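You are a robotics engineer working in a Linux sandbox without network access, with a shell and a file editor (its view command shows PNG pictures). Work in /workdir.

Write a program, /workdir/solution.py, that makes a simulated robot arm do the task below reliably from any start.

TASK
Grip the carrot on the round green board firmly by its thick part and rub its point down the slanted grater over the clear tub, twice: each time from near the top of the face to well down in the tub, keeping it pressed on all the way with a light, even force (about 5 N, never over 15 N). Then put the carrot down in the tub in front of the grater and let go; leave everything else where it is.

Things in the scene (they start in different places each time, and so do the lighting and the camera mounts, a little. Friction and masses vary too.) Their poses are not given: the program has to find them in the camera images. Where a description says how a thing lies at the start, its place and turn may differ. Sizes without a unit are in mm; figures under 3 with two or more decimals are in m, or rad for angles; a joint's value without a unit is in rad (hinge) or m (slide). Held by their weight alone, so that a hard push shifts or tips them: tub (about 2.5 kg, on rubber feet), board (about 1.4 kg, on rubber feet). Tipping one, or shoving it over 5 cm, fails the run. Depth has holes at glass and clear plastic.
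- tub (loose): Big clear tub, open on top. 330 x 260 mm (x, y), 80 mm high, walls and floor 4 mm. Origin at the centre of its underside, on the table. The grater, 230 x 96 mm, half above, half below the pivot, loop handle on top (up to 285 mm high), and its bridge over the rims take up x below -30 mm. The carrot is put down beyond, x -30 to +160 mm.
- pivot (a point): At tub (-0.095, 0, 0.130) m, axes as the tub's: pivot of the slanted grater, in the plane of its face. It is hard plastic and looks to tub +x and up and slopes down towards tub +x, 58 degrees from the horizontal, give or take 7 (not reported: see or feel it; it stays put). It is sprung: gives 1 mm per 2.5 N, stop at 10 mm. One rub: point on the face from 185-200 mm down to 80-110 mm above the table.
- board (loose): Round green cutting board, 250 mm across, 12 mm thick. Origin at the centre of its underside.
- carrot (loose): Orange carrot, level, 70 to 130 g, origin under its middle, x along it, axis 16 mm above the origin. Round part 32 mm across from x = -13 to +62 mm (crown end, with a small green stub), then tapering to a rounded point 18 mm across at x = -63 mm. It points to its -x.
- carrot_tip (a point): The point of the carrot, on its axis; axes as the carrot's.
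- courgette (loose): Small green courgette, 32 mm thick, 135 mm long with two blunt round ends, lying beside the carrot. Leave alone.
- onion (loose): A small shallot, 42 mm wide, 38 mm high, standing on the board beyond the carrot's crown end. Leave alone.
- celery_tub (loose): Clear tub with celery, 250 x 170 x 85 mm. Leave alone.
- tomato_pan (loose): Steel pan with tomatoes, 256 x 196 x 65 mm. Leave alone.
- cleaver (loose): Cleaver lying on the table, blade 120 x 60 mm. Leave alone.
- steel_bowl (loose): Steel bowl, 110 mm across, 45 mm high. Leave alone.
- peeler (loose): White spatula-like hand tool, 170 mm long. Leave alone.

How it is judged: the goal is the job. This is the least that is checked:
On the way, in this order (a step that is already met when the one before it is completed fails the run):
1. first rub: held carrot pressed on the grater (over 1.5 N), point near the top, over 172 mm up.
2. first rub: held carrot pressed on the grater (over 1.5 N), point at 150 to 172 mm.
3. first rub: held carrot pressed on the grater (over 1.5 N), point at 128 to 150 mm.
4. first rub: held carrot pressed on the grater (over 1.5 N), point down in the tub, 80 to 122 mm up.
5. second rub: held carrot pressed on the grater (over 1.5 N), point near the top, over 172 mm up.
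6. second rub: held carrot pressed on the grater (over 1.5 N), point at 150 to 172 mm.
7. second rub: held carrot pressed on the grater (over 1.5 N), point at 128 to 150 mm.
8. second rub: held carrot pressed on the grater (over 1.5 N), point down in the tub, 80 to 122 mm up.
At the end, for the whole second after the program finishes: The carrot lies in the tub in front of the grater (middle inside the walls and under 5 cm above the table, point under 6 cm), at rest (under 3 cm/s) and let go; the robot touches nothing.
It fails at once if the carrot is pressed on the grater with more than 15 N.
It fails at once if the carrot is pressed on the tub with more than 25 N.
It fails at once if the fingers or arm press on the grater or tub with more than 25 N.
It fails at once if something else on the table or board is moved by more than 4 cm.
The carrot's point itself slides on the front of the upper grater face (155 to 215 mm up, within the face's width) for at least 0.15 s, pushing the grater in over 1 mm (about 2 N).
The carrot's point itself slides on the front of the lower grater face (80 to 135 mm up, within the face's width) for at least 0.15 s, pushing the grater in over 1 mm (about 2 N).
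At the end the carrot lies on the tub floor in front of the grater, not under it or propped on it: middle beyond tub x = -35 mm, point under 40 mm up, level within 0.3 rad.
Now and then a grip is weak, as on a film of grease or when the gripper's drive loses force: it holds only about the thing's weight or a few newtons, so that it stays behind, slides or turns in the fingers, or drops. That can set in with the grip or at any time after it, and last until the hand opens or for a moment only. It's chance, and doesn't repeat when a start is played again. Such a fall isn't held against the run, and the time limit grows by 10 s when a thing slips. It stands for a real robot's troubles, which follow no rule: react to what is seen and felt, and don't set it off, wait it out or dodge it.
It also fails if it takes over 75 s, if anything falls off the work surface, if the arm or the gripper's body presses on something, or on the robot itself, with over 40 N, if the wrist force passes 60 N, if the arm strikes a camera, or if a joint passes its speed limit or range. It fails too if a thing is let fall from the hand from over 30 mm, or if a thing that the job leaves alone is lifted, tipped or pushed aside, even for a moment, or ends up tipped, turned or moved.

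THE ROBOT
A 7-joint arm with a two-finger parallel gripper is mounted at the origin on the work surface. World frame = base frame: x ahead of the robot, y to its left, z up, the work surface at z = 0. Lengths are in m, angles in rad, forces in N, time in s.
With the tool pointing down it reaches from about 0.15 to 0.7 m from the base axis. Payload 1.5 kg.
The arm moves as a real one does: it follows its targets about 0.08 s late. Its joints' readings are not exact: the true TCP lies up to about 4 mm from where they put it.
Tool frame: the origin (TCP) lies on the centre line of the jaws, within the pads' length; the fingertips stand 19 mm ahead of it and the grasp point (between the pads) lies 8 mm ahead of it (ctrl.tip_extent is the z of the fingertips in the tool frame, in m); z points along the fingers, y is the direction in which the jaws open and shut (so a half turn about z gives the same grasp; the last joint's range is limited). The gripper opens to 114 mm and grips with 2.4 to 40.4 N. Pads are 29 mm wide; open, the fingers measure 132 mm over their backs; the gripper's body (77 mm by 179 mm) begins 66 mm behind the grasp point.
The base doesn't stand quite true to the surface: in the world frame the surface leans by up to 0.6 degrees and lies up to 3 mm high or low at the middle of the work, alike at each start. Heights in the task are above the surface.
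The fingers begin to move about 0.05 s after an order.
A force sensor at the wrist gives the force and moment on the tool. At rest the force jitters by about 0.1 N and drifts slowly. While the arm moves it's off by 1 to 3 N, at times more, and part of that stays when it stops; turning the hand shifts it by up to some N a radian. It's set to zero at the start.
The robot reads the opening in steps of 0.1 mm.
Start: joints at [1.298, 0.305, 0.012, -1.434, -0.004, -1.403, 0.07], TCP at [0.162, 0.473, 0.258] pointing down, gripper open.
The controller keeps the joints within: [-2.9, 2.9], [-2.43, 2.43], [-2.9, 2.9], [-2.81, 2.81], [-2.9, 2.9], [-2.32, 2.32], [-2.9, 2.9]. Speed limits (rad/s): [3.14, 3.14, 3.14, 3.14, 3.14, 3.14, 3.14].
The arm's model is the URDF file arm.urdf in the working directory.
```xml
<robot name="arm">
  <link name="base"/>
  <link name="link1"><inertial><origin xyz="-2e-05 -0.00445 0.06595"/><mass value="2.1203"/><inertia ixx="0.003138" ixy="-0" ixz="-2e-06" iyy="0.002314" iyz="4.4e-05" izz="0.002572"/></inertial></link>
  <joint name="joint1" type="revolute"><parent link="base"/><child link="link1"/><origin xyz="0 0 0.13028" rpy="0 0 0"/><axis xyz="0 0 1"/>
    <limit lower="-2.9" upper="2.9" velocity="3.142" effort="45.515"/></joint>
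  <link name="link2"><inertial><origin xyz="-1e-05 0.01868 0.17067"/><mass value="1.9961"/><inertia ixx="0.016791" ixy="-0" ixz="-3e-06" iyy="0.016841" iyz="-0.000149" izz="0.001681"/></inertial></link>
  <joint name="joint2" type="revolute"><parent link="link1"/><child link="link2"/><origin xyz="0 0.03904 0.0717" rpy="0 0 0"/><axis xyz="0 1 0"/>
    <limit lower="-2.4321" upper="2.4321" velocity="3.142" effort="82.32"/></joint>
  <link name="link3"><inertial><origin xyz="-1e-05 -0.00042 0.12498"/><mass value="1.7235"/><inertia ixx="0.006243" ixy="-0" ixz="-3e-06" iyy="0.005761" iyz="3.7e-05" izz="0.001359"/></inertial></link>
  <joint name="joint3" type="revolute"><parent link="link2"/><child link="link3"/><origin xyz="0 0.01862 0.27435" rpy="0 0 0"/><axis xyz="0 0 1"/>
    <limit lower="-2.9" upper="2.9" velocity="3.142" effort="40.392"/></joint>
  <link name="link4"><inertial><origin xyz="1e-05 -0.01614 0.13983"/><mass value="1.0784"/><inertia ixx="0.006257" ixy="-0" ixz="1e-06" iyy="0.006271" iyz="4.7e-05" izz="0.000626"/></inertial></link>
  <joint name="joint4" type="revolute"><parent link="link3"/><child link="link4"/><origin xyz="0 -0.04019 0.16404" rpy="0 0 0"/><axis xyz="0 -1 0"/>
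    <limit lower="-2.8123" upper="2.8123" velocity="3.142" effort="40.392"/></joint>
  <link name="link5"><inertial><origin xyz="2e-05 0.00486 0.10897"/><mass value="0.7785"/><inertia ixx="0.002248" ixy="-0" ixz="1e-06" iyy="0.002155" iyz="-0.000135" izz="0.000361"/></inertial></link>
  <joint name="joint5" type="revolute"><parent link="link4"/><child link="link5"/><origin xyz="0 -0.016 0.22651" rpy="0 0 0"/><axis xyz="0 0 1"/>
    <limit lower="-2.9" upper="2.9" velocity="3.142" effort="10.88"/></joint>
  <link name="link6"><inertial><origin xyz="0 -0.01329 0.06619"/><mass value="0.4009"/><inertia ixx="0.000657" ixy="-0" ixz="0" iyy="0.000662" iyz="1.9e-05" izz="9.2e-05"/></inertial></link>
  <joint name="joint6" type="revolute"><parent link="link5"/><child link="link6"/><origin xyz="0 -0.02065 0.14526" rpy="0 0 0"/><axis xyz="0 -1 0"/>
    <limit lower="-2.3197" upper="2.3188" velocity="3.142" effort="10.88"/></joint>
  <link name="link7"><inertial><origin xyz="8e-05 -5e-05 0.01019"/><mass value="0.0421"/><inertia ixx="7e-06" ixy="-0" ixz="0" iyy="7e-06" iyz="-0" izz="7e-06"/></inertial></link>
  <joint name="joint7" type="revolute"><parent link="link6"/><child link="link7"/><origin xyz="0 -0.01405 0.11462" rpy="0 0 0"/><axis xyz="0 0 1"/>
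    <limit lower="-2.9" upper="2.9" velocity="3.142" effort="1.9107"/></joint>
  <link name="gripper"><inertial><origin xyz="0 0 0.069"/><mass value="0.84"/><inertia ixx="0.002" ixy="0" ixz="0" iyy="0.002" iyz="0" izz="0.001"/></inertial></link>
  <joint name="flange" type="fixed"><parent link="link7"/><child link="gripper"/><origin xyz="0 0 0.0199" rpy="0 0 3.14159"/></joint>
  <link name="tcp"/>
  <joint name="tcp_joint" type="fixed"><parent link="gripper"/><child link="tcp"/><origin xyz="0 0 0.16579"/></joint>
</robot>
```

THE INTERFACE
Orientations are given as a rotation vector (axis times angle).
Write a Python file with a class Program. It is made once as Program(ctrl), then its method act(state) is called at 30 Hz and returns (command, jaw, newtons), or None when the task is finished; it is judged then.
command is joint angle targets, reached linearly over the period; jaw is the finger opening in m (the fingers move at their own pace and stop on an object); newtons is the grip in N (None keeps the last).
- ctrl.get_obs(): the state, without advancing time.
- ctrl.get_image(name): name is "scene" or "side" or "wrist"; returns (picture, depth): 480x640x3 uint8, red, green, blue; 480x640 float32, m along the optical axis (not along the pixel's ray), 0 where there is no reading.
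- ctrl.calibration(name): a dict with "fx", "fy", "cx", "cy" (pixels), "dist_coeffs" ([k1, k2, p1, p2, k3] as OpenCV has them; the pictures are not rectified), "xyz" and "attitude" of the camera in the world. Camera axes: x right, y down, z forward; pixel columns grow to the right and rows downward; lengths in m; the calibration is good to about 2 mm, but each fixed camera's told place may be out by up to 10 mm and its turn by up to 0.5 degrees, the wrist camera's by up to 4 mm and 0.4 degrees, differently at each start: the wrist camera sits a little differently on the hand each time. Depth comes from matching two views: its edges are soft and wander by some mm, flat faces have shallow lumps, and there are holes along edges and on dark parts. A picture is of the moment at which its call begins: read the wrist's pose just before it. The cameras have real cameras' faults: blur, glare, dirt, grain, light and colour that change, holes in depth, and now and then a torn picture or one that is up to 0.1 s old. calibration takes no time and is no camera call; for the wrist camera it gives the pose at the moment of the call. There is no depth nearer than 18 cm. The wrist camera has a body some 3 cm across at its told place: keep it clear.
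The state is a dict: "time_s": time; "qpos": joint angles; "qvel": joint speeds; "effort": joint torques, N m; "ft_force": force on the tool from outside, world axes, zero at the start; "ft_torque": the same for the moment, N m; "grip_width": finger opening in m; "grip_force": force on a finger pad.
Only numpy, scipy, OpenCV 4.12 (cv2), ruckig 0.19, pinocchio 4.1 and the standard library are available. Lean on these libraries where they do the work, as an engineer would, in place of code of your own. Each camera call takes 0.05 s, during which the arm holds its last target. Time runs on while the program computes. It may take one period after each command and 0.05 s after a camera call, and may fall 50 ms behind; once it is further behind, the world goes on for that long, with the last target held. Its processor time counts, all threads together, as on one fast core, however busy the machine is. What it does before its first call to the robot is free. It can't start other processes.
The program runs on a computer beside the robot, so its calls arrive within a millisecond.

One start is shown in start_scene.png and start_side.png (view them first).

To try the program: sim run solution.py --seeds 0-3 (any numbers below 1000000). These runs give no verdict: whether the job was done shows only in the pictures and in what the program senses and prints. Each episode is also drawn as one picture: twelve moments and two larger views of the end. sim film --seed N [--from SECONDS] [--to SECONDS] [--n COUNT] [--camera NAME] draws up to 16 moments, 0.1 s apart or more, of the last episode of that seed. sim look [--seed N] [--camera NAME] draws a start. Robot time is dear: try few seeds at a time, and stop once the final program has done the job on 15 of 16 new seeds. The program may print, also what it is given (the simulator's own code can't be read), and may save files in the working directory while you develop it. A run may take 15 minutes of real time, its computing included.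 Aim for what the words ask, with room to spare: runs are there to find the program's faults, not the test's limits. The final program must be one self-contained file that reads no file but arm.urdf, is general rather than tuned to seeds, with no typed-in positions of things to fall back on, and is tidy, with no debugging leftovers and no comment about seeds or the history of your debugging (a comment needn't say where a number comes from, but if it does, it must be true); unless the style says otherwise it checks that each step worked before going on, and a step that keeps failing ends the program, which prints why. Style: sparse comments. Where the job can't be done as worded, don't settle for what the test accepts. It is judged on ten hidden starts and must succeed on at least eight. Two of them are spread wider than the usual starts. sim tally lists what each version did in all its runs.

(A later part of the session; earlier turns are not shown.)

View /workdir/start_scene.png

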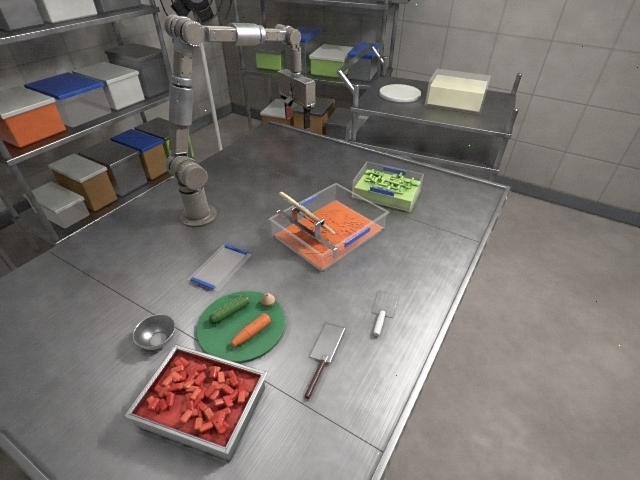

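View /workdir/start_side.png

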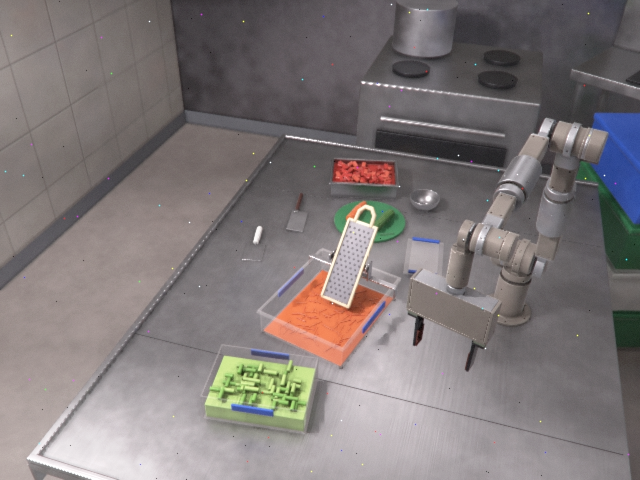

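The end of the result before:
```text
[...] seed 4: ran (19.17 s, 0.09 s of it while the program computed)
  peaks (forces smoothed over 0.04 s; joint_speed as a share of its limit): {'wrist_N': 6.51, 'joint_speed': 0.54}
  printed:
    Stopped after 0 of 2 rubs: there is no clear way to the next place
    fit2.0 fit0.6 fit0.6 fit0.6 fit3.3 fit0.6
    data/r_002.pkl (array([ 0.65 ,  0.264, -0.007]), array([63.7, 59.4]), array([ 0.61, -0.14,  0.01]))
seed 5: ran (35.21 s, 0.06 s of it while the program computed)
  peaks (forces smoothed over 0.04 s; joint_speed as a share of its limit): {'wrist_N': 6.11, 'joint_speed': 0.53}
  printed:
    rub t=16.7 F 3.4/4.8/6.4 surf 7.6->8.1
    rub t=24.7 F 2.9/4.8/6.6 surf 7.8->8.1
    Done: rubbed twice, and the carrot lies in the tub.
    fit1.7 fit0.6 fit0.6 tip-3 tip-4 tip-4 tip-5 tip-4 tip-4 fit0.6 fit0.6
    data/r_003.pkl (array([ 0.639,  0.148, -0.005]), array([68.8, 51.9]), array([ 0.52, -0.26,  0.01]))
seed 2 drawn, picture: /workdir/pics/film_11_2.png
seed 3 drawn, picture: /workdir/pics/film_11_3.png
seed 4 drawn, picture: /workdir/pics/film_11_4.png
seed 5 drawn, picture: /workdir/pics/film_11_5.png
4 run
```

```bash
cd /workdir; cat > dev/tl.py <<'E'
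import sys
from u import *
for n in sys.argv[1:]:
    d=pickle.load(open('data/r_%03d.pkl'%int(n),'rb'));last=None
    for s in d['log']:
        w=s['where'].replace('/step_to','')
        if w!=last and s['pose'] is not None: last=w; print('%.1f %-45s w=%.1f f=%.1f'%(s['time_s'],last,s['grip_width']*1e3,s['grip_force']),s['pose'].round(3))
E
python3 dev/tl.py 2 3; python3 dev/im.py 2 3 4; ls data
```

View /workdir/pics/film_11_4.png

View /workdir/pics/film_11_2.png

```text
0.1 survey/travel                                 w=114.3 f=0.0 [ 0.158  0.472  0.247  1.245 -0.005  0.005]
2.1 survey/wait                                   w=114.0 f=0.0 [ 0.614  0.277  0.239  1.095 -0.2   -0.12 ]
2.4 locate/look_down_at/travel                    w=114.0 f=0.0 [ 0.614  0.277  0.239  1.095 -0.2   -0.12 ]
5.8 locate/look_down_at/wait                      w=114.0 f=0.0 [ 0.65  -0.101  0.123 -1.413  0.     0.   ]
6.3 reach_for/travel                              w=114.0 f=0.0 [ 0.65  -0.101  0.123 -1.413  0.     0.   ]
7.0 reach_for/move                                w=60.0 f=0.0 [ 0.679 -0.139  0.088 -1.408 -0.302  0.   ]
7.6 reach_for/settled_force                       w=60.0 f=0.0 [ 0.678 -0.128  0.055 -1.408 -0.302  0.   ]
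7.8 reach_for/move_until_stopped                  w=60.0 f=0.0 [ 0.678 -0.128  0.055 -1.408 -0.302  0.   ]
8.9 reach_for/wait                                w=60.0 f=0.1 [ 0.676 -0.118  0.022 -1.408 -0.302  0.   ]
9.0 lift                                          w=60.0 f=0.2 [ 0.676 -0.118  0.022 -1.408 -0.302  0.   ]
9.4 lift/wait                                     w=31.5 f=40.1 [ 0.676 -0.118  0.022 -1.408 -0.302  0.   ]
9.5 lift/move                                     w=31.5 f=30.1 [ 0.676 -0.118  0.022 -1.408 -0.302  0.   ]
10.2 lift/wait                                     w=31.5 f=40.0 [ 0.676 -0.118  0.052 -1.408 -0.302  0.   ]
10.2 put_down/travel                               w=31.5 f=40.0 [ 0.676 -0.118  0.052 -1.408 -0.302  0.   ]
13.7 put_down/move                                 w=31.5 f=40.0 [ 0.682  0.328  0.106 -2.03  -0.3    0.   ]
14.5 put_down/settled_force                        w=31.5 f=40.0 [ 0.682  0.328  0.031 -2.03  -0.3    0.   ]
14.7 put_down/move_until_stopped                   w=31.5 f=40.0 [ 0.682  0.328  0.031 -2.03  -0.3    0.   ]
15.4 put_down                                      w=31.5 f=40.0 [ 0.682  0.328  0.018 -2.03  -0.3    0.   ]
15.7 put_down/wait                                 w=50.8 f=0.0 [ 0.682  0.328  0.018 -2.03  -0.3    0.   ]
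15.8 put_down/move                                 w=52.0 f=0.0 [ 0.682  0.328  0.018 -2.03  -0.3    0.   ]
16.6 locate/look_down_at/travel                    w=52.0 f=0.0 [ 0.673  0.31   0.085 -2.03  -0.3    0.   ]
17.4 locate/look_down_at/wait                      w=113.9 f=0.0 [ 0.664  0.326  0.123 -2.03   0.     0.   ]
0.1 survey/travel                                 w=114.3 f=0.0 [ 0.158  0.472  0.247  1.245 -0.005  0.005]
2.3 survey/wait                                   w=114.0 f=0.0 [ 0.65   0.143  0.248  1.143 -0.2   -0.   ]
2.7 locate/look_down_at/travel                    w=114.0 f=0.0 [ 0.65   0.143  0.248  1.143 -0.2   -0.   ]
5.5 locate/look_down_at/wait                      w=114.0 f=0.0 [ 0.455 -0.2    0.125 -1.776  0.     0.   ]
6.0 reach_for/travel                              w=114.0 f=0.0 [ 0.455 -0.2    0.125 -1.776  0.     0.   ]
6.7 reach_for/move                                w=60.1 f=0.0 [ 0.465 -0.205  0.092 -1.751  0.258  0.   ]
7.2 reach_for/settled_force                       w=60.0 f=0.0 [ 0.463 -0.214  0.058 -1.751  0.258  0.   ]
7.5 reach_for/move_until_stopped                  w=60.0 f=0.0 [ 0.463 -0.214  0.058 -1.751  0.258  0.   ]
8.6 reach_for/wait                                w=60.0 f=0.0 [ 0.461 -0.223  0.024 -1.751  0.258  0.   ]
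8.7 lift                                          w=60.0 f=0.0 [ 0.461 -0.223  0.024 -1.751  0.258  0.   ]
9.1 lift/wait                                     w=31.5 f=40.0 [ 0.461 -0.223  0.024 -1.751  0.258  0.   ]
9.2 lift/move                                     w=31.5 f=40.0 [ 0.461 -0.223  0.024 -1.751  0.258  0.   ]
9.8 lift/wait                                     w=31.5 f=40.0 [ 0.461 -0.223  0.054 -1.751  0.258  0.   ]
10.0 rub/travel                                    w=31.5 f=40.0 [ 0.461 -0.223  0.054 -1.751  0.258  0.   ]
12.9 rub/move                                      w=31.5 f=40.0 [ 0.62   0.1    0.236 -1.942 -0.1    0.   ]
13.3 rub/wait                                      w=31.5 f=40.0 [ 0.616  0.088  0.226 -1.942 -0.1    0.   ]
13.4 rub/settled_force                             w=31.5 f=40.0 [ 0.616  0.088  0.226 -1.942 -0.1    0.   ]
13.7 rub/move_until_stopped                        w=31.5 f=40.0 [ 0.616  0.088  0.226 -1.942 -0.1    0.   ]
15.9 rub/press_along/press_along                   w=31.5 f=40.0 [ 0.609  0.071  0.212 -1.942 -0.1    0.   ]
20.2 rub/move                                      w=31.5 f=40.0 [ 0.637  0.143  0.111 -1.942 -0.1    0.   ]
21.0 rub/travel                                    w=31.5 f=40.0 [ 0.643  0.158  0.124 -1.942 -0.1    0.   ]
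21.9 rub/move                                      w=31.5 f=40.0 [ 0.62   0.1    0.236 -1.942 -0.1    0.   ]
22.4 rub/wait                                      w=31.5 f=40.0 [ 0.612  0.077  0.217 -1.942 -0.1    0.   ]
22.6 rub/check_grip                                w=31.5 f=40.0 [ 0.612  0.077  0.217 -1.942 -0.1    0.   ]
22.6 rub/settled_force                             w=31.5 f=40.0 [ 0.612  0.077  0.217 -1.942 -0.1    0.   ]
22.8 rub/move_until_stopped                        w=31.5 f=40.0 [ 0.612  0.077  0.217 -1.942 -0.1    0.   ]
23.9 rub/press_along/press_along                   w=31.5 f=40.0 [ 0.609  0.071  0.211 -1.942 -0.1    0.   ]
28.3 rub/move                                      w=31.5 f=40.0 [ 0.637  0.143  0.111 -1.942 -0.1    0.   ]
29.0 put_down/travel                               w=31.5 f=40.0 [ 0.643  0.158  0.124 -1.942 -0.1    0.   ]
29.8 put_down/move                                 w=31.5 f=40.0 [ 0.665  0.215  0.107 -1.942  0.26   0.   ]
30.6 put_down/settled_force                        w=31.5 f=40.0 [ 0.665  0.215  0.032 -1.942  0.26   0.   ]
30.8 put_down/move_until_stopped                   w=31.5 f=40.0 [ 0.665  0.215  0.032 -1.942  0.26   0.   ]
31.5 put_down                                      w=31.5 f=40.0 [ 0.665  0.215  0.019 -1.942  0.26   0.   ]
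31.8 put_down/wait                                 w=50.8 f=0.0 [ 0.665  0.215  0.019 -1.942  0.26   0.   ]
31.9 put_down/move                                 w=52.0 f=0.0 [ 0.665  0.215  0.019 -1.942  0.26   0.   ]
32.7 locate/look_down_at/travel                    w=52.0 f=0.0 [ 0.671  0.232  0.087 -1.942  0.26   0.   ]
33.4 locate/look_down_at/wait                      w=113.6 f=0.0 [ 0.662  0.248  0.125 -1.942  0.     0.   ]
cap0.pkl
r_000.pkl
r_001.pkl
r_002.pkl
r_003.pkl
r_004.pkl
sv_0.pkl
sv_1.pkl
sv_2.pkl
sv_3.pkl
```

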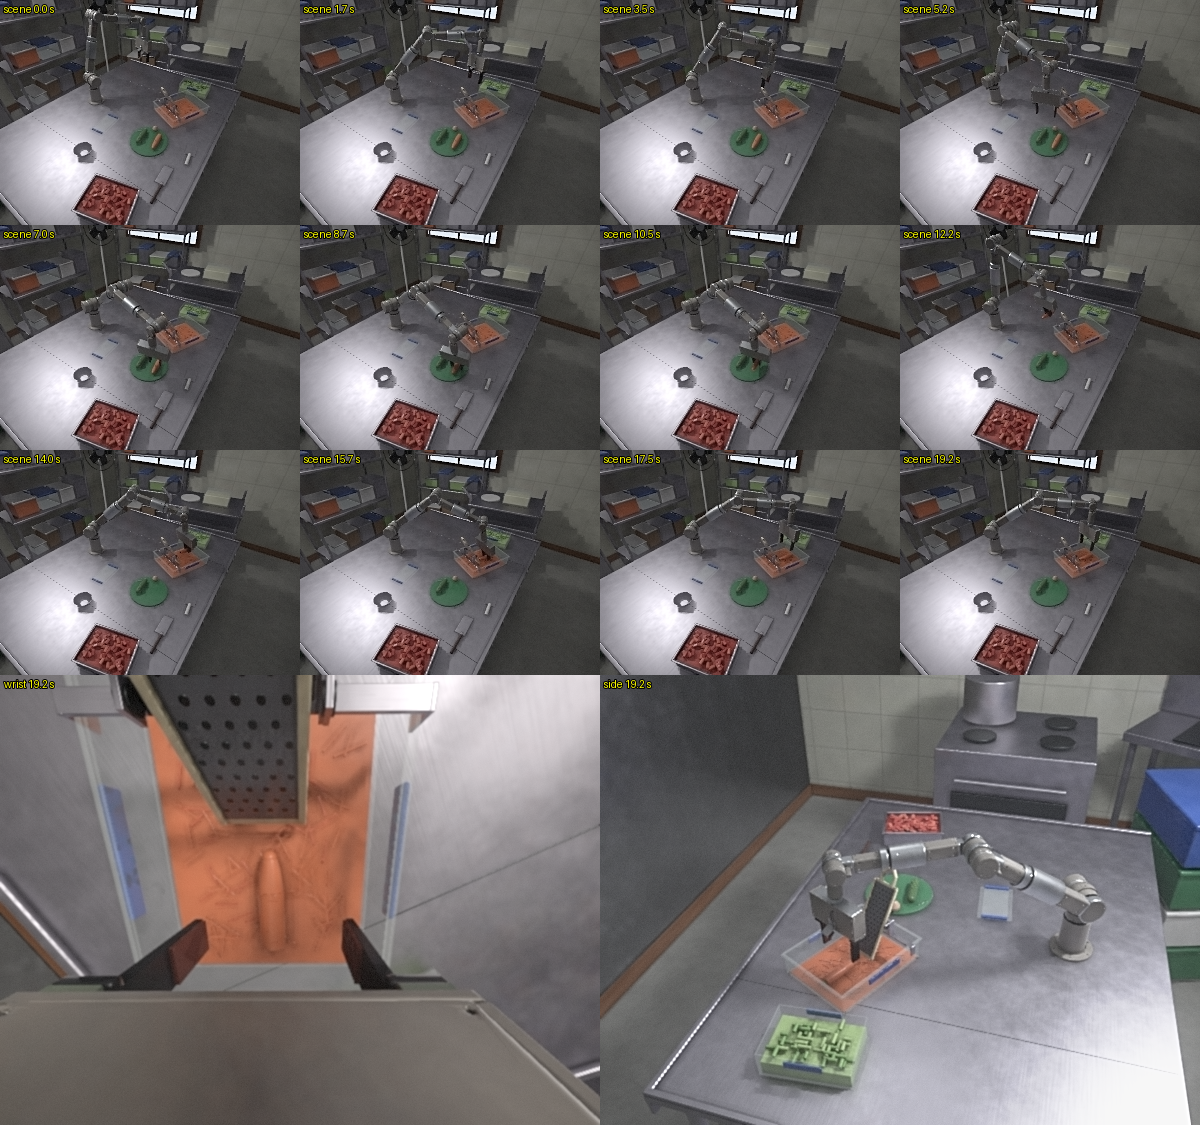

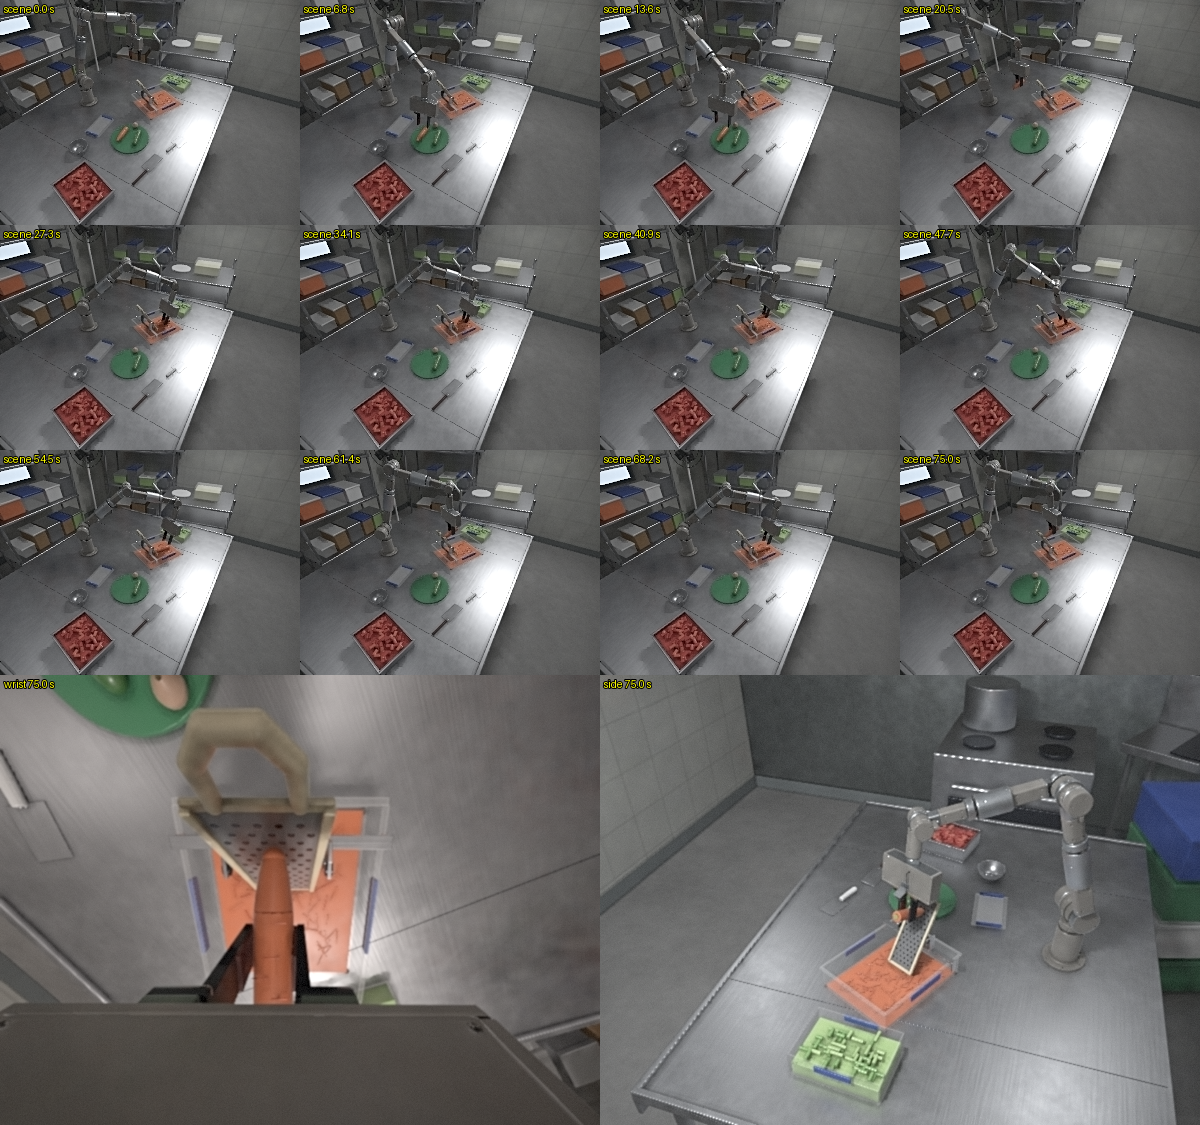

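```bash
cd /workdir; cat > dev/t2.py <<'E'
import sys;sys.path.insert(0,'.')
from u import *
from solution import *
import time
def mk(d):
    P=Program(None);T=Tub.__new__(Tub);T.__dict__.update(d['tub']);P.tub=T;P.obstacles=T.outline();return P
d=pickle.load(open('data/r_002.pkl','rb'));P=mk(d)
i=[i for i in d['img'] if i['cam']=='wrist'][2];v=View(*i['a']);c=find_carrot(v,.002);print(c,v.above_table(c.middle))
seen=v.points(v.above_table(c.middle)-.007,.3);seen=seen[np.linalg.norm(seen-c.middle,axis=1)<.15];seen=thinned(seen[surface_distance(c,seen)>.007],1500);seen=seen[cKDTree(seen).query(seen,4)[0][:,3]<.006]
for pitch in(.26,0,-.3):
    pose=hand_pose(c.middle-.012*c.ahead+.002*UP,heading(c.ahead),pitch)
    print(pitch,clearance(pose,seen,.06,True),clearance(pose,P.obstacles,.06,True),P.arm.ik(pose))
    g=np.array([clearance(pose,s[None],.06,True) for s in seen]);print(((seen-pose[:3])@hand_axes(pose))[np.argsort(g)[:5]])
for n in(0,1,3,4):
    d=pickle.load(open('data/r_%03d.pkl'%n,'rb'));P=mk(d);T=P.tub
    for i in d['img']:
        if i['held']:
            P.held=Carrot(*i['held']);c=P.carrot_at(P.arm.pose(i['q']));v=View(*i['a'])
            p=v.points(.05,.2);l=T.local(p);p=p[(abs(l[:,1])<.033)&(abs((p-T.pivot)@T.normal)<.02)]
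            print(n,'%.1f'%i['t'],'tip %.1f'%(tip_error(*i['a'],c)*1e3),len(p),len(p) and np.percentile(-(p-T.pivot)@T.normal*1e3,[10,50,90]),T.local(c.middle+TIP*c.ahead),v.above_table(c.middle+TIP*c.ahead))
E
OMP_NUM_THREADS=1 python3 dev/t2.py
```

```text
Carrot(middle=array([ 0.6778, -0.1299,  0.0188]), ahead=array([ 0.1617, -0.9868, -0.0021])) 0.02804679737333551
0.26 0.0 0.08647170128397742 [-0.0123  0.8602  0.     -1.2102 -0.2971 -1.0447  1.5427]
[[-0.0036 -0.0347 -0.0952]
 [-0.0082 -0.0351 -0.0947]
 [-0.0315  0.0972 -0.0219]
 [-0.0329  0.0985 -0.0218]
 [-0.0309  0.1036 -0.0227]]
0 0.0 0.13274842629044575 [-0.1245  0.8994  0.     -1.0738 -0.     -1.1684  1.2839]
[[-0.0279 -0.0347 -0.0911]
 [-0.0322 -0.0351 -0.0895]
 [-0.0142  0.0906 -0.0002]
 [-0.0078  0.0907  0.0023]
 [-0.0166  0.0907 -0.0002]]
-0.3 0.01459983275661502 0.15353346343084764 [-0.2483  1.0024  0.     -0.8787  0.279  -1.3905  1.0917]
[[-0.0536 -0.0347 -0.0788]
 [-0.0572 -0.0351 -0.0759]
 [ 0.0435  0.1052 -0.0278]
 [ 0.0384  0.1062 -0.0278]
 [ 0.041   0.1007 -0.0259]]
0 10.1 tip -4.0 0 0 [-0.3516 -0.2163  0.0259] 0.029594349929789255
0 11.2 tip -3.0 0 0 [-0.3517 -0.2164  0.0656] 0.06931394959995063
0 16.4 tip -4.0 1480 [-5.9852 -5.3822 -4.8105] [-0.1192 -0.0011  0.1993] 0.19971971397676572
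0 23.8 tip -2.0 992 [-5.777  -5.321  -4.8584] [-0.0644 -0.0001  0.1002] 0.10048979793108814
0 26.0 tip -3.0 1512 [-5.9854 -5.3597 -4.8361] [-0.1186 -0.0005  0.1998] 0.20018780058985194
0 33.4 tip -2.0 958 [-5.8066 -5.3196 -4.7667] [-0.0645 -0.0001  0.1002] 0.10051568227106107
1 9.7 tip -4.0 0 0 [-0.5348 -0.0059  0.0254] 0.029254165043655023
1 10.8 tip -4.0 0 0 [-0.5344 -0.0052  0.0652] 0.06889594161753655
1 15.1 tip -4.0 1924 [-6.9389 -3.8586 -3.2397] [-0.1291 -0.0002  0.1989] 0.19952124777220218
1 22.9 tip -4.0 1193 [-6.5925 -4.0973 -3.4488] [-0.0605  0.0001  0.1005] 0.10110084563396372
1 25.2 tip -4.0 2036 [-6.8466 -3.8153 -3.2229] [-0.1288 -0.0002  0.201 ] 0.20158244259560015
1 33.0 tip -4.0 1184 [-6.4655 -4.1206 -3.5493] [-0.0608 -0.      0.1006] 0.10123693495609948
3 9.9 tip -3.0 0 0 [-0.4841  0.0175  0.0563] 0.057265439769816864
3 13.4 tip -4.0 2467 [2.7157 3.3216 3.8812] [-0.1358 -0.0012  0.201 ] 0.20098115025613794
3 20.9 tip -4.0 1492 [2.8033 3.3583 3.8942] [-0.0592  0.0007  0.0993] 0.099660563090593
3 22.5 tip -5.0 1708 [2.7785 3.3715 3.9726] [-0.1445 -0.0001  0.1938] 0.19386349413731516
3 22.6 tip -4.0 1779 [2.8049 3.398  3.9688] [-0.1422  0.0008  0.1937] 0.1937131538674225
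3 28.9 tip -4.0 1489 [2.7593 3.3014 3.8549] [-0.0592  0.001   0.0993] 0.09959124196515769
4 10.0 tip -4.0 0 0 [-0.4078 -0.0827  0.0557] 0.05768631212707197
4 14.0 tip -4.0 2185 [-2.0625 -1.4818 -0.8984] [-0.1345 -0.0011  0.2011] 0.20160539696992522
4 20.9 tip -3.0 1561 [-2.3018 -1.6945 -1.1121] [-0.0546  0.0013  0.1033] 0.10319443124450164
4 22.4 tip -4.0 1275 [-2.0701 -1.3863 -0.7904] [-0.1421 -0.0015  0.1982] 0.19873672104041437
4 28.6 tip -4.0 1578 [-2.324  -1.7131 -1.1158] [-0.0549  0.0013  0.1031] 0.10302474534690371
```

```bash
cd /workdir; python3 - <<'E'
s=open('solution.py').read()
def rep(a,b):
    global s
    assert s.count(a)==1,(s.count(a),a); s=s.replace(a,b)
def between(a,b,new):
    global s
    i=s.index(a);j=s.index(b,i); s=s[:i]+new+s[j:]
rep("3 * (ends.mean() + 0.002)","3 * ends.mean()")
rep('''        if q is None:
            q = np.array([heading(pose), 0.5, 0, -1.4, 0, -1.24, heading(pose) - pose[3]])
        goal = hand_axes(pose)
''','''        goal = hand_axes(pose)
        if q is None:
            if np.linalg.norm(pose[:3] - self.wrist_length * goal[:, 2] - self.shoulder) > self.reach:
                return None
            q = np.array([heading(pose), 0.5, 0, -1.4, 0, -1.24, heading(pose) - pose[3]])
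''')
rep('''        self.limit = self.model.upperPositionLimit - 0.05
''','''        self.limit = self.model.upperPositionLimit - 0.05
        upright, _ = self.fk(np.zeros(7))
        shoulder, wrist = (self.data.oMi[joint].translation[2] for joint in (2, 6))
        self.shoulder, self.wrist_length, self.reach = shoulder * UP, upright[2] - wrist, 0.98 * (wrist - shoulder)
''')
between("    def follow(","def clusters",'''    def follow(self, path, q):
        """Joint angles along a path, slowed where a joint would run too fast, or None."""
        joints = [q]
        for pose in path:
            q = self.ik(pose, q)
            if q is None or np.abs(q - joints[-1]).max() > 0.2:
                return None
            joints.append(q)
        stretch = max(1, np.abs(np.diff(joints, axis=0)).max() / (JOINT_SPEED * DT))
        ticks = np.linspace(0, len(path), int(np.ceil(len(path) * stretch)) + 1)[1:]
        return make_interp_spline(np.arange(len(joints)), joints, k=1)(ticks)


''')
rep("from scipy.ndimage","from scipy.interpolate import make_interp_spline\nfrom scipy.ndimage")
rep("UP = np.array([0.0, 0.0, 1.0])\n","JOINT_SPEED = 2.2\nUP = np.array([0.0, 0.0, 1.0])\n")
rep('''                        for self.pose, self.q in zip(path, joints):
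                            yield
''','''                        for self.q in joints:
                            yield
                        self.pose = goal
''')
rep("self.last_held_at = self.pose[:3]\n        try","self.last_held_at = self.arm.fk(state[\"qpos\"])[0]\n        try")
rep("offset[..., 2] = np.maximum(offset[..., 2], 0)","offset[..., 2] -= np.clip(offset[..., 2], -APPROACH, 0)")
rep("CARRY_HEIGHT = 0.15\n","CARRY_HEIGHT, APPROACH = 0.15, 0.06\n")
s=s.replace("-0.07 * hand_axes","-APPROACH * hand_axes").replace("-0.07 * fingers","-APPROACH * fingers").replace("self.move(0.035 * fingers)","self.move((APPROACH - 0.03) * fingers)")
between("        seen = view.points(view.above_table","        obstacles = np.vstack([self.obstacles, seen])",'''        around = view.points(view.above_table(carrot.middle) - 0.007, 0.1)
        around = around[np.linalg.norm(around - carrot.middle, axis=1) < 0.15]
        seen = thinned(around[surface_distance(carrot, around) > 0.007], 1000)
        seen = seen[cKDTree(around).query_ball_point(seen, 0.005, return_length=True) > 15]
''')
between("    def check_grip(","    # Rubbing",'''    def check_grip(self, tolerance=0.003):
        """Feel and see that the carrot sits in the hand as before; returns how far its point is off."""
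        self.feel_grip()
        if not self.fit_for_rubbing():
            return 0.0
        for _ in range(3):
            carrot = self.carrot_at(self.arm.pose(self.state["qpos"]))
            error = tip_error(*self.picture("wrist"), carrot)
            if abs(error) < tolerance:
                return error
            yield
        raise Retry(f"the carrot's point has moved {error * 1000:.0f} mm in the hand")

''')
rep('''        yield from self.wait(0.1)
        yield from self.check_grip()

    def hand_empty''','''        yield from self.wait(0.1)
        error = yield from self.check_grip(0.009)
        self.held = Carrot(self.held.middle + error * self.held.ahead, self.held.ahead)

    def hand_empty''')
rep("tolerance=0.003):\n        \"\"\"Feel","tolerance=0.0035):\n        \"\"\"Feel")
rep("return 0.001 * np.median(on_carrot.sum(1)) - 0.025","return 0.001 * np.median(on_carrot.sum(1)) - 0.024")
between("    def rub(self):","    # Putting down",'''    def rub_line(self):
        for roll in (0, 0.15, -0.15, 0.3, -0.3, 0.45, -0.45):
            line = [self.rub_pose(height, roll) for height in (RUB_TOP, RUB_BOTTOM)]
            clear_of_face = [shifted(pose, STAND_OFF * self.tub.normal) for pose in line]
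            if all(self.arm.ik(pose) is not None and self.room(pose) > 0.015 for pose in clear_of_face):
                return line
        raise Failure("the grater is out of reach")

    def refine_face(self):
        """Seen from the hand's turn for rubbing, the camera's mounting error is the same as for the carrot."""
        points = View(*self.picture("wrist")).points(0.05, 0.2)
        gaps = (points[np.abs(self.tub.local(points)[:, 1]) < 0.033] - self.tub.pivot) @ self.tub.normal
        gaps = gaps[np.abs(gaps) < 0.015]
        if len(gaps) < 300:
            return False
        self.tub.slide(np.median(gaps) / np.sin(self.tub.slope))
        self.obstacles = self.tub.outline()
        return True

    def rub(self):
        normal = self.tub.normal
        yield from self.travel(shifted(self.rub_line()[0], STAND_OFF * normal))
        yield from self.wait(0.15)
        yield from self.check_grip()
        doubt = 0.007 if self.first_touch is not None or self.refine_face() else 0.015
        top, bottom = self.rub_line()
        yield from self.move(top[:3] + doubt * normal - self.pose[:3], speed=0.08)
        yield from self.wait(0.15)
        zero = yield from self.settled_force()
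        try:
            if not (yield from self.move_until_stopped(shifted(top, -(doubt + 0.003) * normal), 0.012, zero, 2.0)):
                raise Retry("the carrot's point did not meet the grater")
            yield from self.press_along(top, bottom, zero)
            self.rubs += 1
        except Retry:
            yield from self.move(0.035 * normal)
            raise
        yield from self.move(0.02 * normal, speed=0.06)
        yield from self.check_grip()

    def press_along(self, top, bottom, zero):
        """Press and slide, keeping the target RUB_FORCE / SPRING inside the face as it is felt."""
        normal = self.tub.normal
        surface, force, push = (top - self.pose)[:3] @ normal - 2.0 / SPRING, 2.0, 0.0

        def press(pose):
            nonlocal surface, force, push
            self.feel_grip()
            reading = (self.state["ft_force"] - zero) @ normal
            depth = (top[:3] - self.arm.fk(self.state["qpos"])[0]) @ normal
            force += 0.3 * (reading - force)
            surface += 0.2 * (depth - reading / SPRING - surface)
            push += 0.08 * (2 * (RUB_FORCE - reading) / SPRING - push)  # against the joints' friction
            if force > 10:
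                raise Retry("the carrot pressed too hard")
            yield from self.step_to(shifted(pose, -(surface + RUB_FORCE / SPRING + push) * normal))

        for tick in range(round(1.5 / DT)):
            yield from press(top)
            if tick * DT > 0.3 and force > RUB_FORCE - 1:
                break
        if self.first_touch is None:
            self.first_touch = surface
        for pose in [*sample_path([top, bottom], RUB_SPEED), *[bottom] * 6]:
            if force < 2.5 or abs(surface - self.first_touch) > 0.003:
                raise Retry("the carrot gave way in the fingers")
            yield from press(pose)

''')
rep("SPRING = 2500.0\n","SPRING, STAND_OFF = 2500.0, 0.025\n")
rep('''    def world(self, *local):''','''    def slide(self, distance):
        self.pivot = self.pivot + distance * self.axes[:, 0]
        self.origin = self.pivot - self.axes @ PIVOT

    def world(self, *local):''')
between("    def resting_pose(","    def put_down(",'''    def resting_pose(self):
        """The hand pose that lays the carrot in front of the grater, pointing at it as nearly as reach allows."""
        x, _, z = self.held.ahead
        side = np.sign(self.tub.local(np.zeros(3))[1])
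        for turn, roll, along, across in itertools.product(
                (0, 0.4, -0.4, 0.8, -0.8, 1.2, -1.2), (0, 0.15, -0.15, 0.3, -0.3),
                (0.06, 0.045, 0.075), (0, 0.025 * side, -0.02 * side)):
            pose = hand_pose(self.tub.world(along, across, TUB_FLOOR + RADIUS),
                             self.tub.yaw + np.pi * (x > 0) + turn, np.arctan(z / x), roll)
            pose = shifted(pose, -hand_axes(pose) @ self.held.middle)
            above = shifted(pose, 0.09 * UP)
            if (self.arm.ik(above) is not None and clearance(pose, self.obstacles, 0.052, swept=True) > 0.012
                    and min(self.room(pose), self.room(shifted(pose, 0.045 * UP))) > 0.012):
                return pose
        raise Failure("the tub's floor is out of reach")

''')
rep("for out in (0, 0.04, 0.08, 0.12)","for out in (0, 0.04, 0.08, 0.12, 0.16)")
open('solution.py','w').write(s)
t=open('dev/tail.py').read()
t=t.replace("        if r is None:\n","        if r is None or (st['time_s'] > 73.5 and not hasattr(s, 'dumped')):\n            s.dumped = 1\n").replace("pickle.dump(s.d, f)\n            return None\n","pickle.dump(s.d, f)\n        if r is None: return None\n")
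open('dev/tail.py','w').write(t)
E
cat > dev/kin.py <<'E'
# planning-only check with ideal perception and a crude contact model
import sys;sys.path.insert(0,'.')
from u import *
import solution as S
from solution import *
import time,collections
from multiprocessing import Pool
class FV:
    def __init__(s,P): s.P=P
    def above_table(s,p): return p[...,2]
    def points(s,*a): return s.P
def one(seed):
    r=np.random.default_rng(seed);U=r.uniform
    T=Tub.__new__(Tub);T.yaw=np.radians(U(48,102));T.slope=np.radians(U(51,65));T.axes=rot(2,T.yaw);T.normal=direction(T.yaw,np.pi/2-T.slope);T.uphill=np.cross(T.normal,T.axes[:,1])
    T.origin=np.array([U(.44,.70),U(.11,.31),0]);T.pivot=T.origin+T.axes@PIVOT
    while 1:
        b=np.array([U(.44,.66),U(-.3,-.08),0])
        if np.linalg.norm(np.maximum(abs(T.local(b)[:2])-TUB_HALF,0))>.14: break
    y=U(-2.1,-1.0);R=rot(2,y);sd=r.choice([-1,1]);W={'c':Carrot(b+R@[0,.05*sd,.028],R[:,0])}
    other=np.array([b+R@[x,-.05*sd+yy,.035] for x in np.arange(-.06,.06,.002) for yy in np.arange(-.016,.016,.002)])
    redo=seed%2;info=[]
    class P(Program):
        def look_from_afar(s): s.tub=T;s.board=b;return W['c']
        def look_at_grater(s): return T
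        def refine_face(s): return True
        def check_grip(s,*a):
            return 0.
            yield
        def picture(s,c): return ()
        def press_along(s,top,bottom,zero):
            nonlocal redo
            for p in sample_path([top,bottom],RUB_SPEED): yield from s.step_to(p)
            if redo and s.rubs==1: redo=0;raise Retry('x')
        def move_until_stopped(s,goal,speed,zero,n):
            if n==2.0: goal=shifted(goal,.01*T.normal)
            if n==3.5: goal=shifted(goal,.008*UP)
            yield from super().move_until_stopped(goal,speed,zero,n);return n!=6
        def resting_pose(s):
            p=super().resting_pose();info.append(('rest',round(wrap(p[3]-T.yaw-np.pi),1),round(p[4],2),p[5]));return p
    S.View=lambda:FV(other);S.find_carrot=lambda *a:W['c'];msg=[];S.print=lambda m:msg.append(m)
    p=P(None);q=np.array([1.298,0.305,0.012,-1.434,-0.004,-1.403,0.07]);w=.114;t=0;vm=0;gap=1;worst=0
    while 1:
        t0=time.process_time();o=p.act(dict(time_s=t,qpos=q,ft_force=np.zeros(3),grip_width=w,grip_force=40));worst+=max(0,time.process_time()-t0-DT)
        if o is None: break
        vm=max(vm,abs(o[0]-q).max()/DT);q=o[0];w=max(o[1],.0315);t+=DT
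        if p.held: W['c']=p.carrot_at(p.arm.pose(q))
        if p.obstacles is not None and int(t*30)%3==0: gap=min(gap,clearance(p.arm.pose(q),p.obstacles,w))
    return seed,msg[-1],round(t,1),round(vm,2),round(gap,3),round(worst,1),T.origin[:2].round(2),round(np.degrees(T.yaw)),round(np.hypot(*T.origin[:2]),2),b[:2].round(2),info
if __name__=='__main__':
    R=Pool(4).map(one,range(int(sys.argv[1])))
    print(collections.Counter(r[1] for r in R))
    for r in R:
        if r[1][0]!='D' or r[3]>2.3 or r[4]<.011 or r[5]>1.5: print(*r)
    print('t',np.percentile([r[2] for r in R if r[0]%2==0],[50,100]),np.percentile([r[2] for r in R if r[0]%2],[50,100]),collections.Counter(i for r in R for i in r[-1]))
E
OMP_NUM_THREADS=1 OPENBLAS_NUM_THREADS=1 python3 dev/kin.py 200
```

```text
Counter({'Done: rubbed twice, and the carrot lies in the tub.': 189, 'Stopped after 1 of 2 rubs: there is no clear way to the next place': 6, 'Stopped after 0 of 2 rubs: there is no clear way to the next place': 3, "Stopped after 1 of 2 rubs: the hand's target is out of reach": 2})
3 Stopped after 1 of 2 rubs: the hand's target is out of reach 27.2 1.73 0.034 0.0 [0.65 0.23] 53 0.69 [ 0.46 -0.2 ] [('rest', np.float64(0.0), np.float64(0.26), np.float64(0.3))]
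35 Stopped after 1 of 2 rubs: there is no clear way to the next place 40.3 1.96 0.015 0.1 [0.68 0.3 ] 66 0.75 [ 0.46 -0.3 ] [('rest', np.float64(0.4), np.float64(0.26), np.float64(0.3)), ('rest', np.float64(0.0), np.float64(-0.3), np.float64(0.0))]
53 Stopped after 1 of 2 rubs: the hand's target is out of reach 23.8 1.49 0.028 0.0 [0.53 0.3 ] 49 0.6 [ 0.46 -0.15] []
65 Stopped after 0 of 2 rubs: there is no clear way to the next place 8.4 1.33 0.074 0.0 [0.54 0.16] 51 0.56 [ 0.65 -0.17] []
103 Stopped after 0 of 2 rubs: there is no clear way to the next place 8.3 1.19 0.052 0.2 [0.49 0.28] 65 0.56 [ 0.63 -0.28] []
113 Stopped after 1 of 2 rubs: there is no clear way to the next place 24.0 1.41 0.051 0.0 [0.48 0.23] 52 0.53 [ 0.55 -0.26] [('rest', np.float64(0.0), np.float64(0.26), np.float64(0.0))]
127 Stopped after 1 of 2 rubs: there is no clear way to the next place 24.9 1.55 0.047 0.0 [0.52 0.29] 51 0.59 [ 0.51 -0.17] [('rest', np.float64(-0.0), np.float64(0.26), np.float64(0.0))]
129 Stopped after 1 of 2 rubs: there is no clear way to the next place 39.4 2.01 0.015 0.1 [0.67 0.29] 69 0.73 [ 0.61 -0.13] [('rest', np.float64(0.4), np.float64(0.26), np.float64(0.3)), ('rest', np.float64(-0.0), np.float64(-0.3), np.float64(0.0))]
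135 Stopped after 1 of 2 rubs: there is no clear way to the next place 40.1 1.94 0.011 0.0 [0.67 0.31] 78 0.74 [ 0.49 -0.26] [('rest', np.float64(0.0), np.float64(0.26), np.float64(0.3)), ('rest', np.float64(0.0), np.float64(-0.3), np.float64(0.0))]
149 Stopped after 1 of 2 rubs: there is no clear way to the next place 23.5 1.1 0.052 0.1 [0.5  0.26] 52 0.56 [ 0.54 -0.26] [('rest', np.float64(0.0), np.float64(0.26), np.float64(0.0))]
184 Stopped after 0 of 2 rubs: there is no clear way to the next place 9.7 2.2 0.058 0.1 [0.67 0.25] 49 0.72 [ 0.62 -0.25] []
193 Done: rubbed twice, and the carrot lies in the tub. 46.4 1.57 0.01 0 [0.62 0.14] 75 0.64 [ 0.45 -0.18] [('rest', np.float64(0.0), np.float64(0.26), np.float64(0.0)), ('rest', np.float64(0.0), np.float64(0.26), np.float64(0.0))]
t [29.  31.7] [45.6 48.2] Counter({('rest', np.float64(0.0), np.float64(0.26), np.float64(0.0)): 250, ('rest', np.float64(0.0), np.float64(-0.0), np.float64(0.0)): 10, ('rest', np.float64(0.0), np.float64(0.26), np.float64(0.15)): 10, ('rest', np.float64(0.0), np.float64(0.26), np.float64(0.3)): 6, ('rest', np.float64(0.4), np.float64(0.26), np.float64(0.15)): 4, ('rest', np.float64(0.4), np.float64(0.26), np.float64(0.3)): 3, ('rest', np.float64(0.0), np.float64(-0.3), np.float64(0.0)): 3, ('rest', np.float64(0.0), np.float64(0.26), np.float64(-0.15)): 1, ('rest', np.float64(0.8), np.float64(0.26), np.float64(0.3)): 1, ('rest', np.float64(0.0), np.float64(0.26), np.float64(-0.3)): 1})
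```

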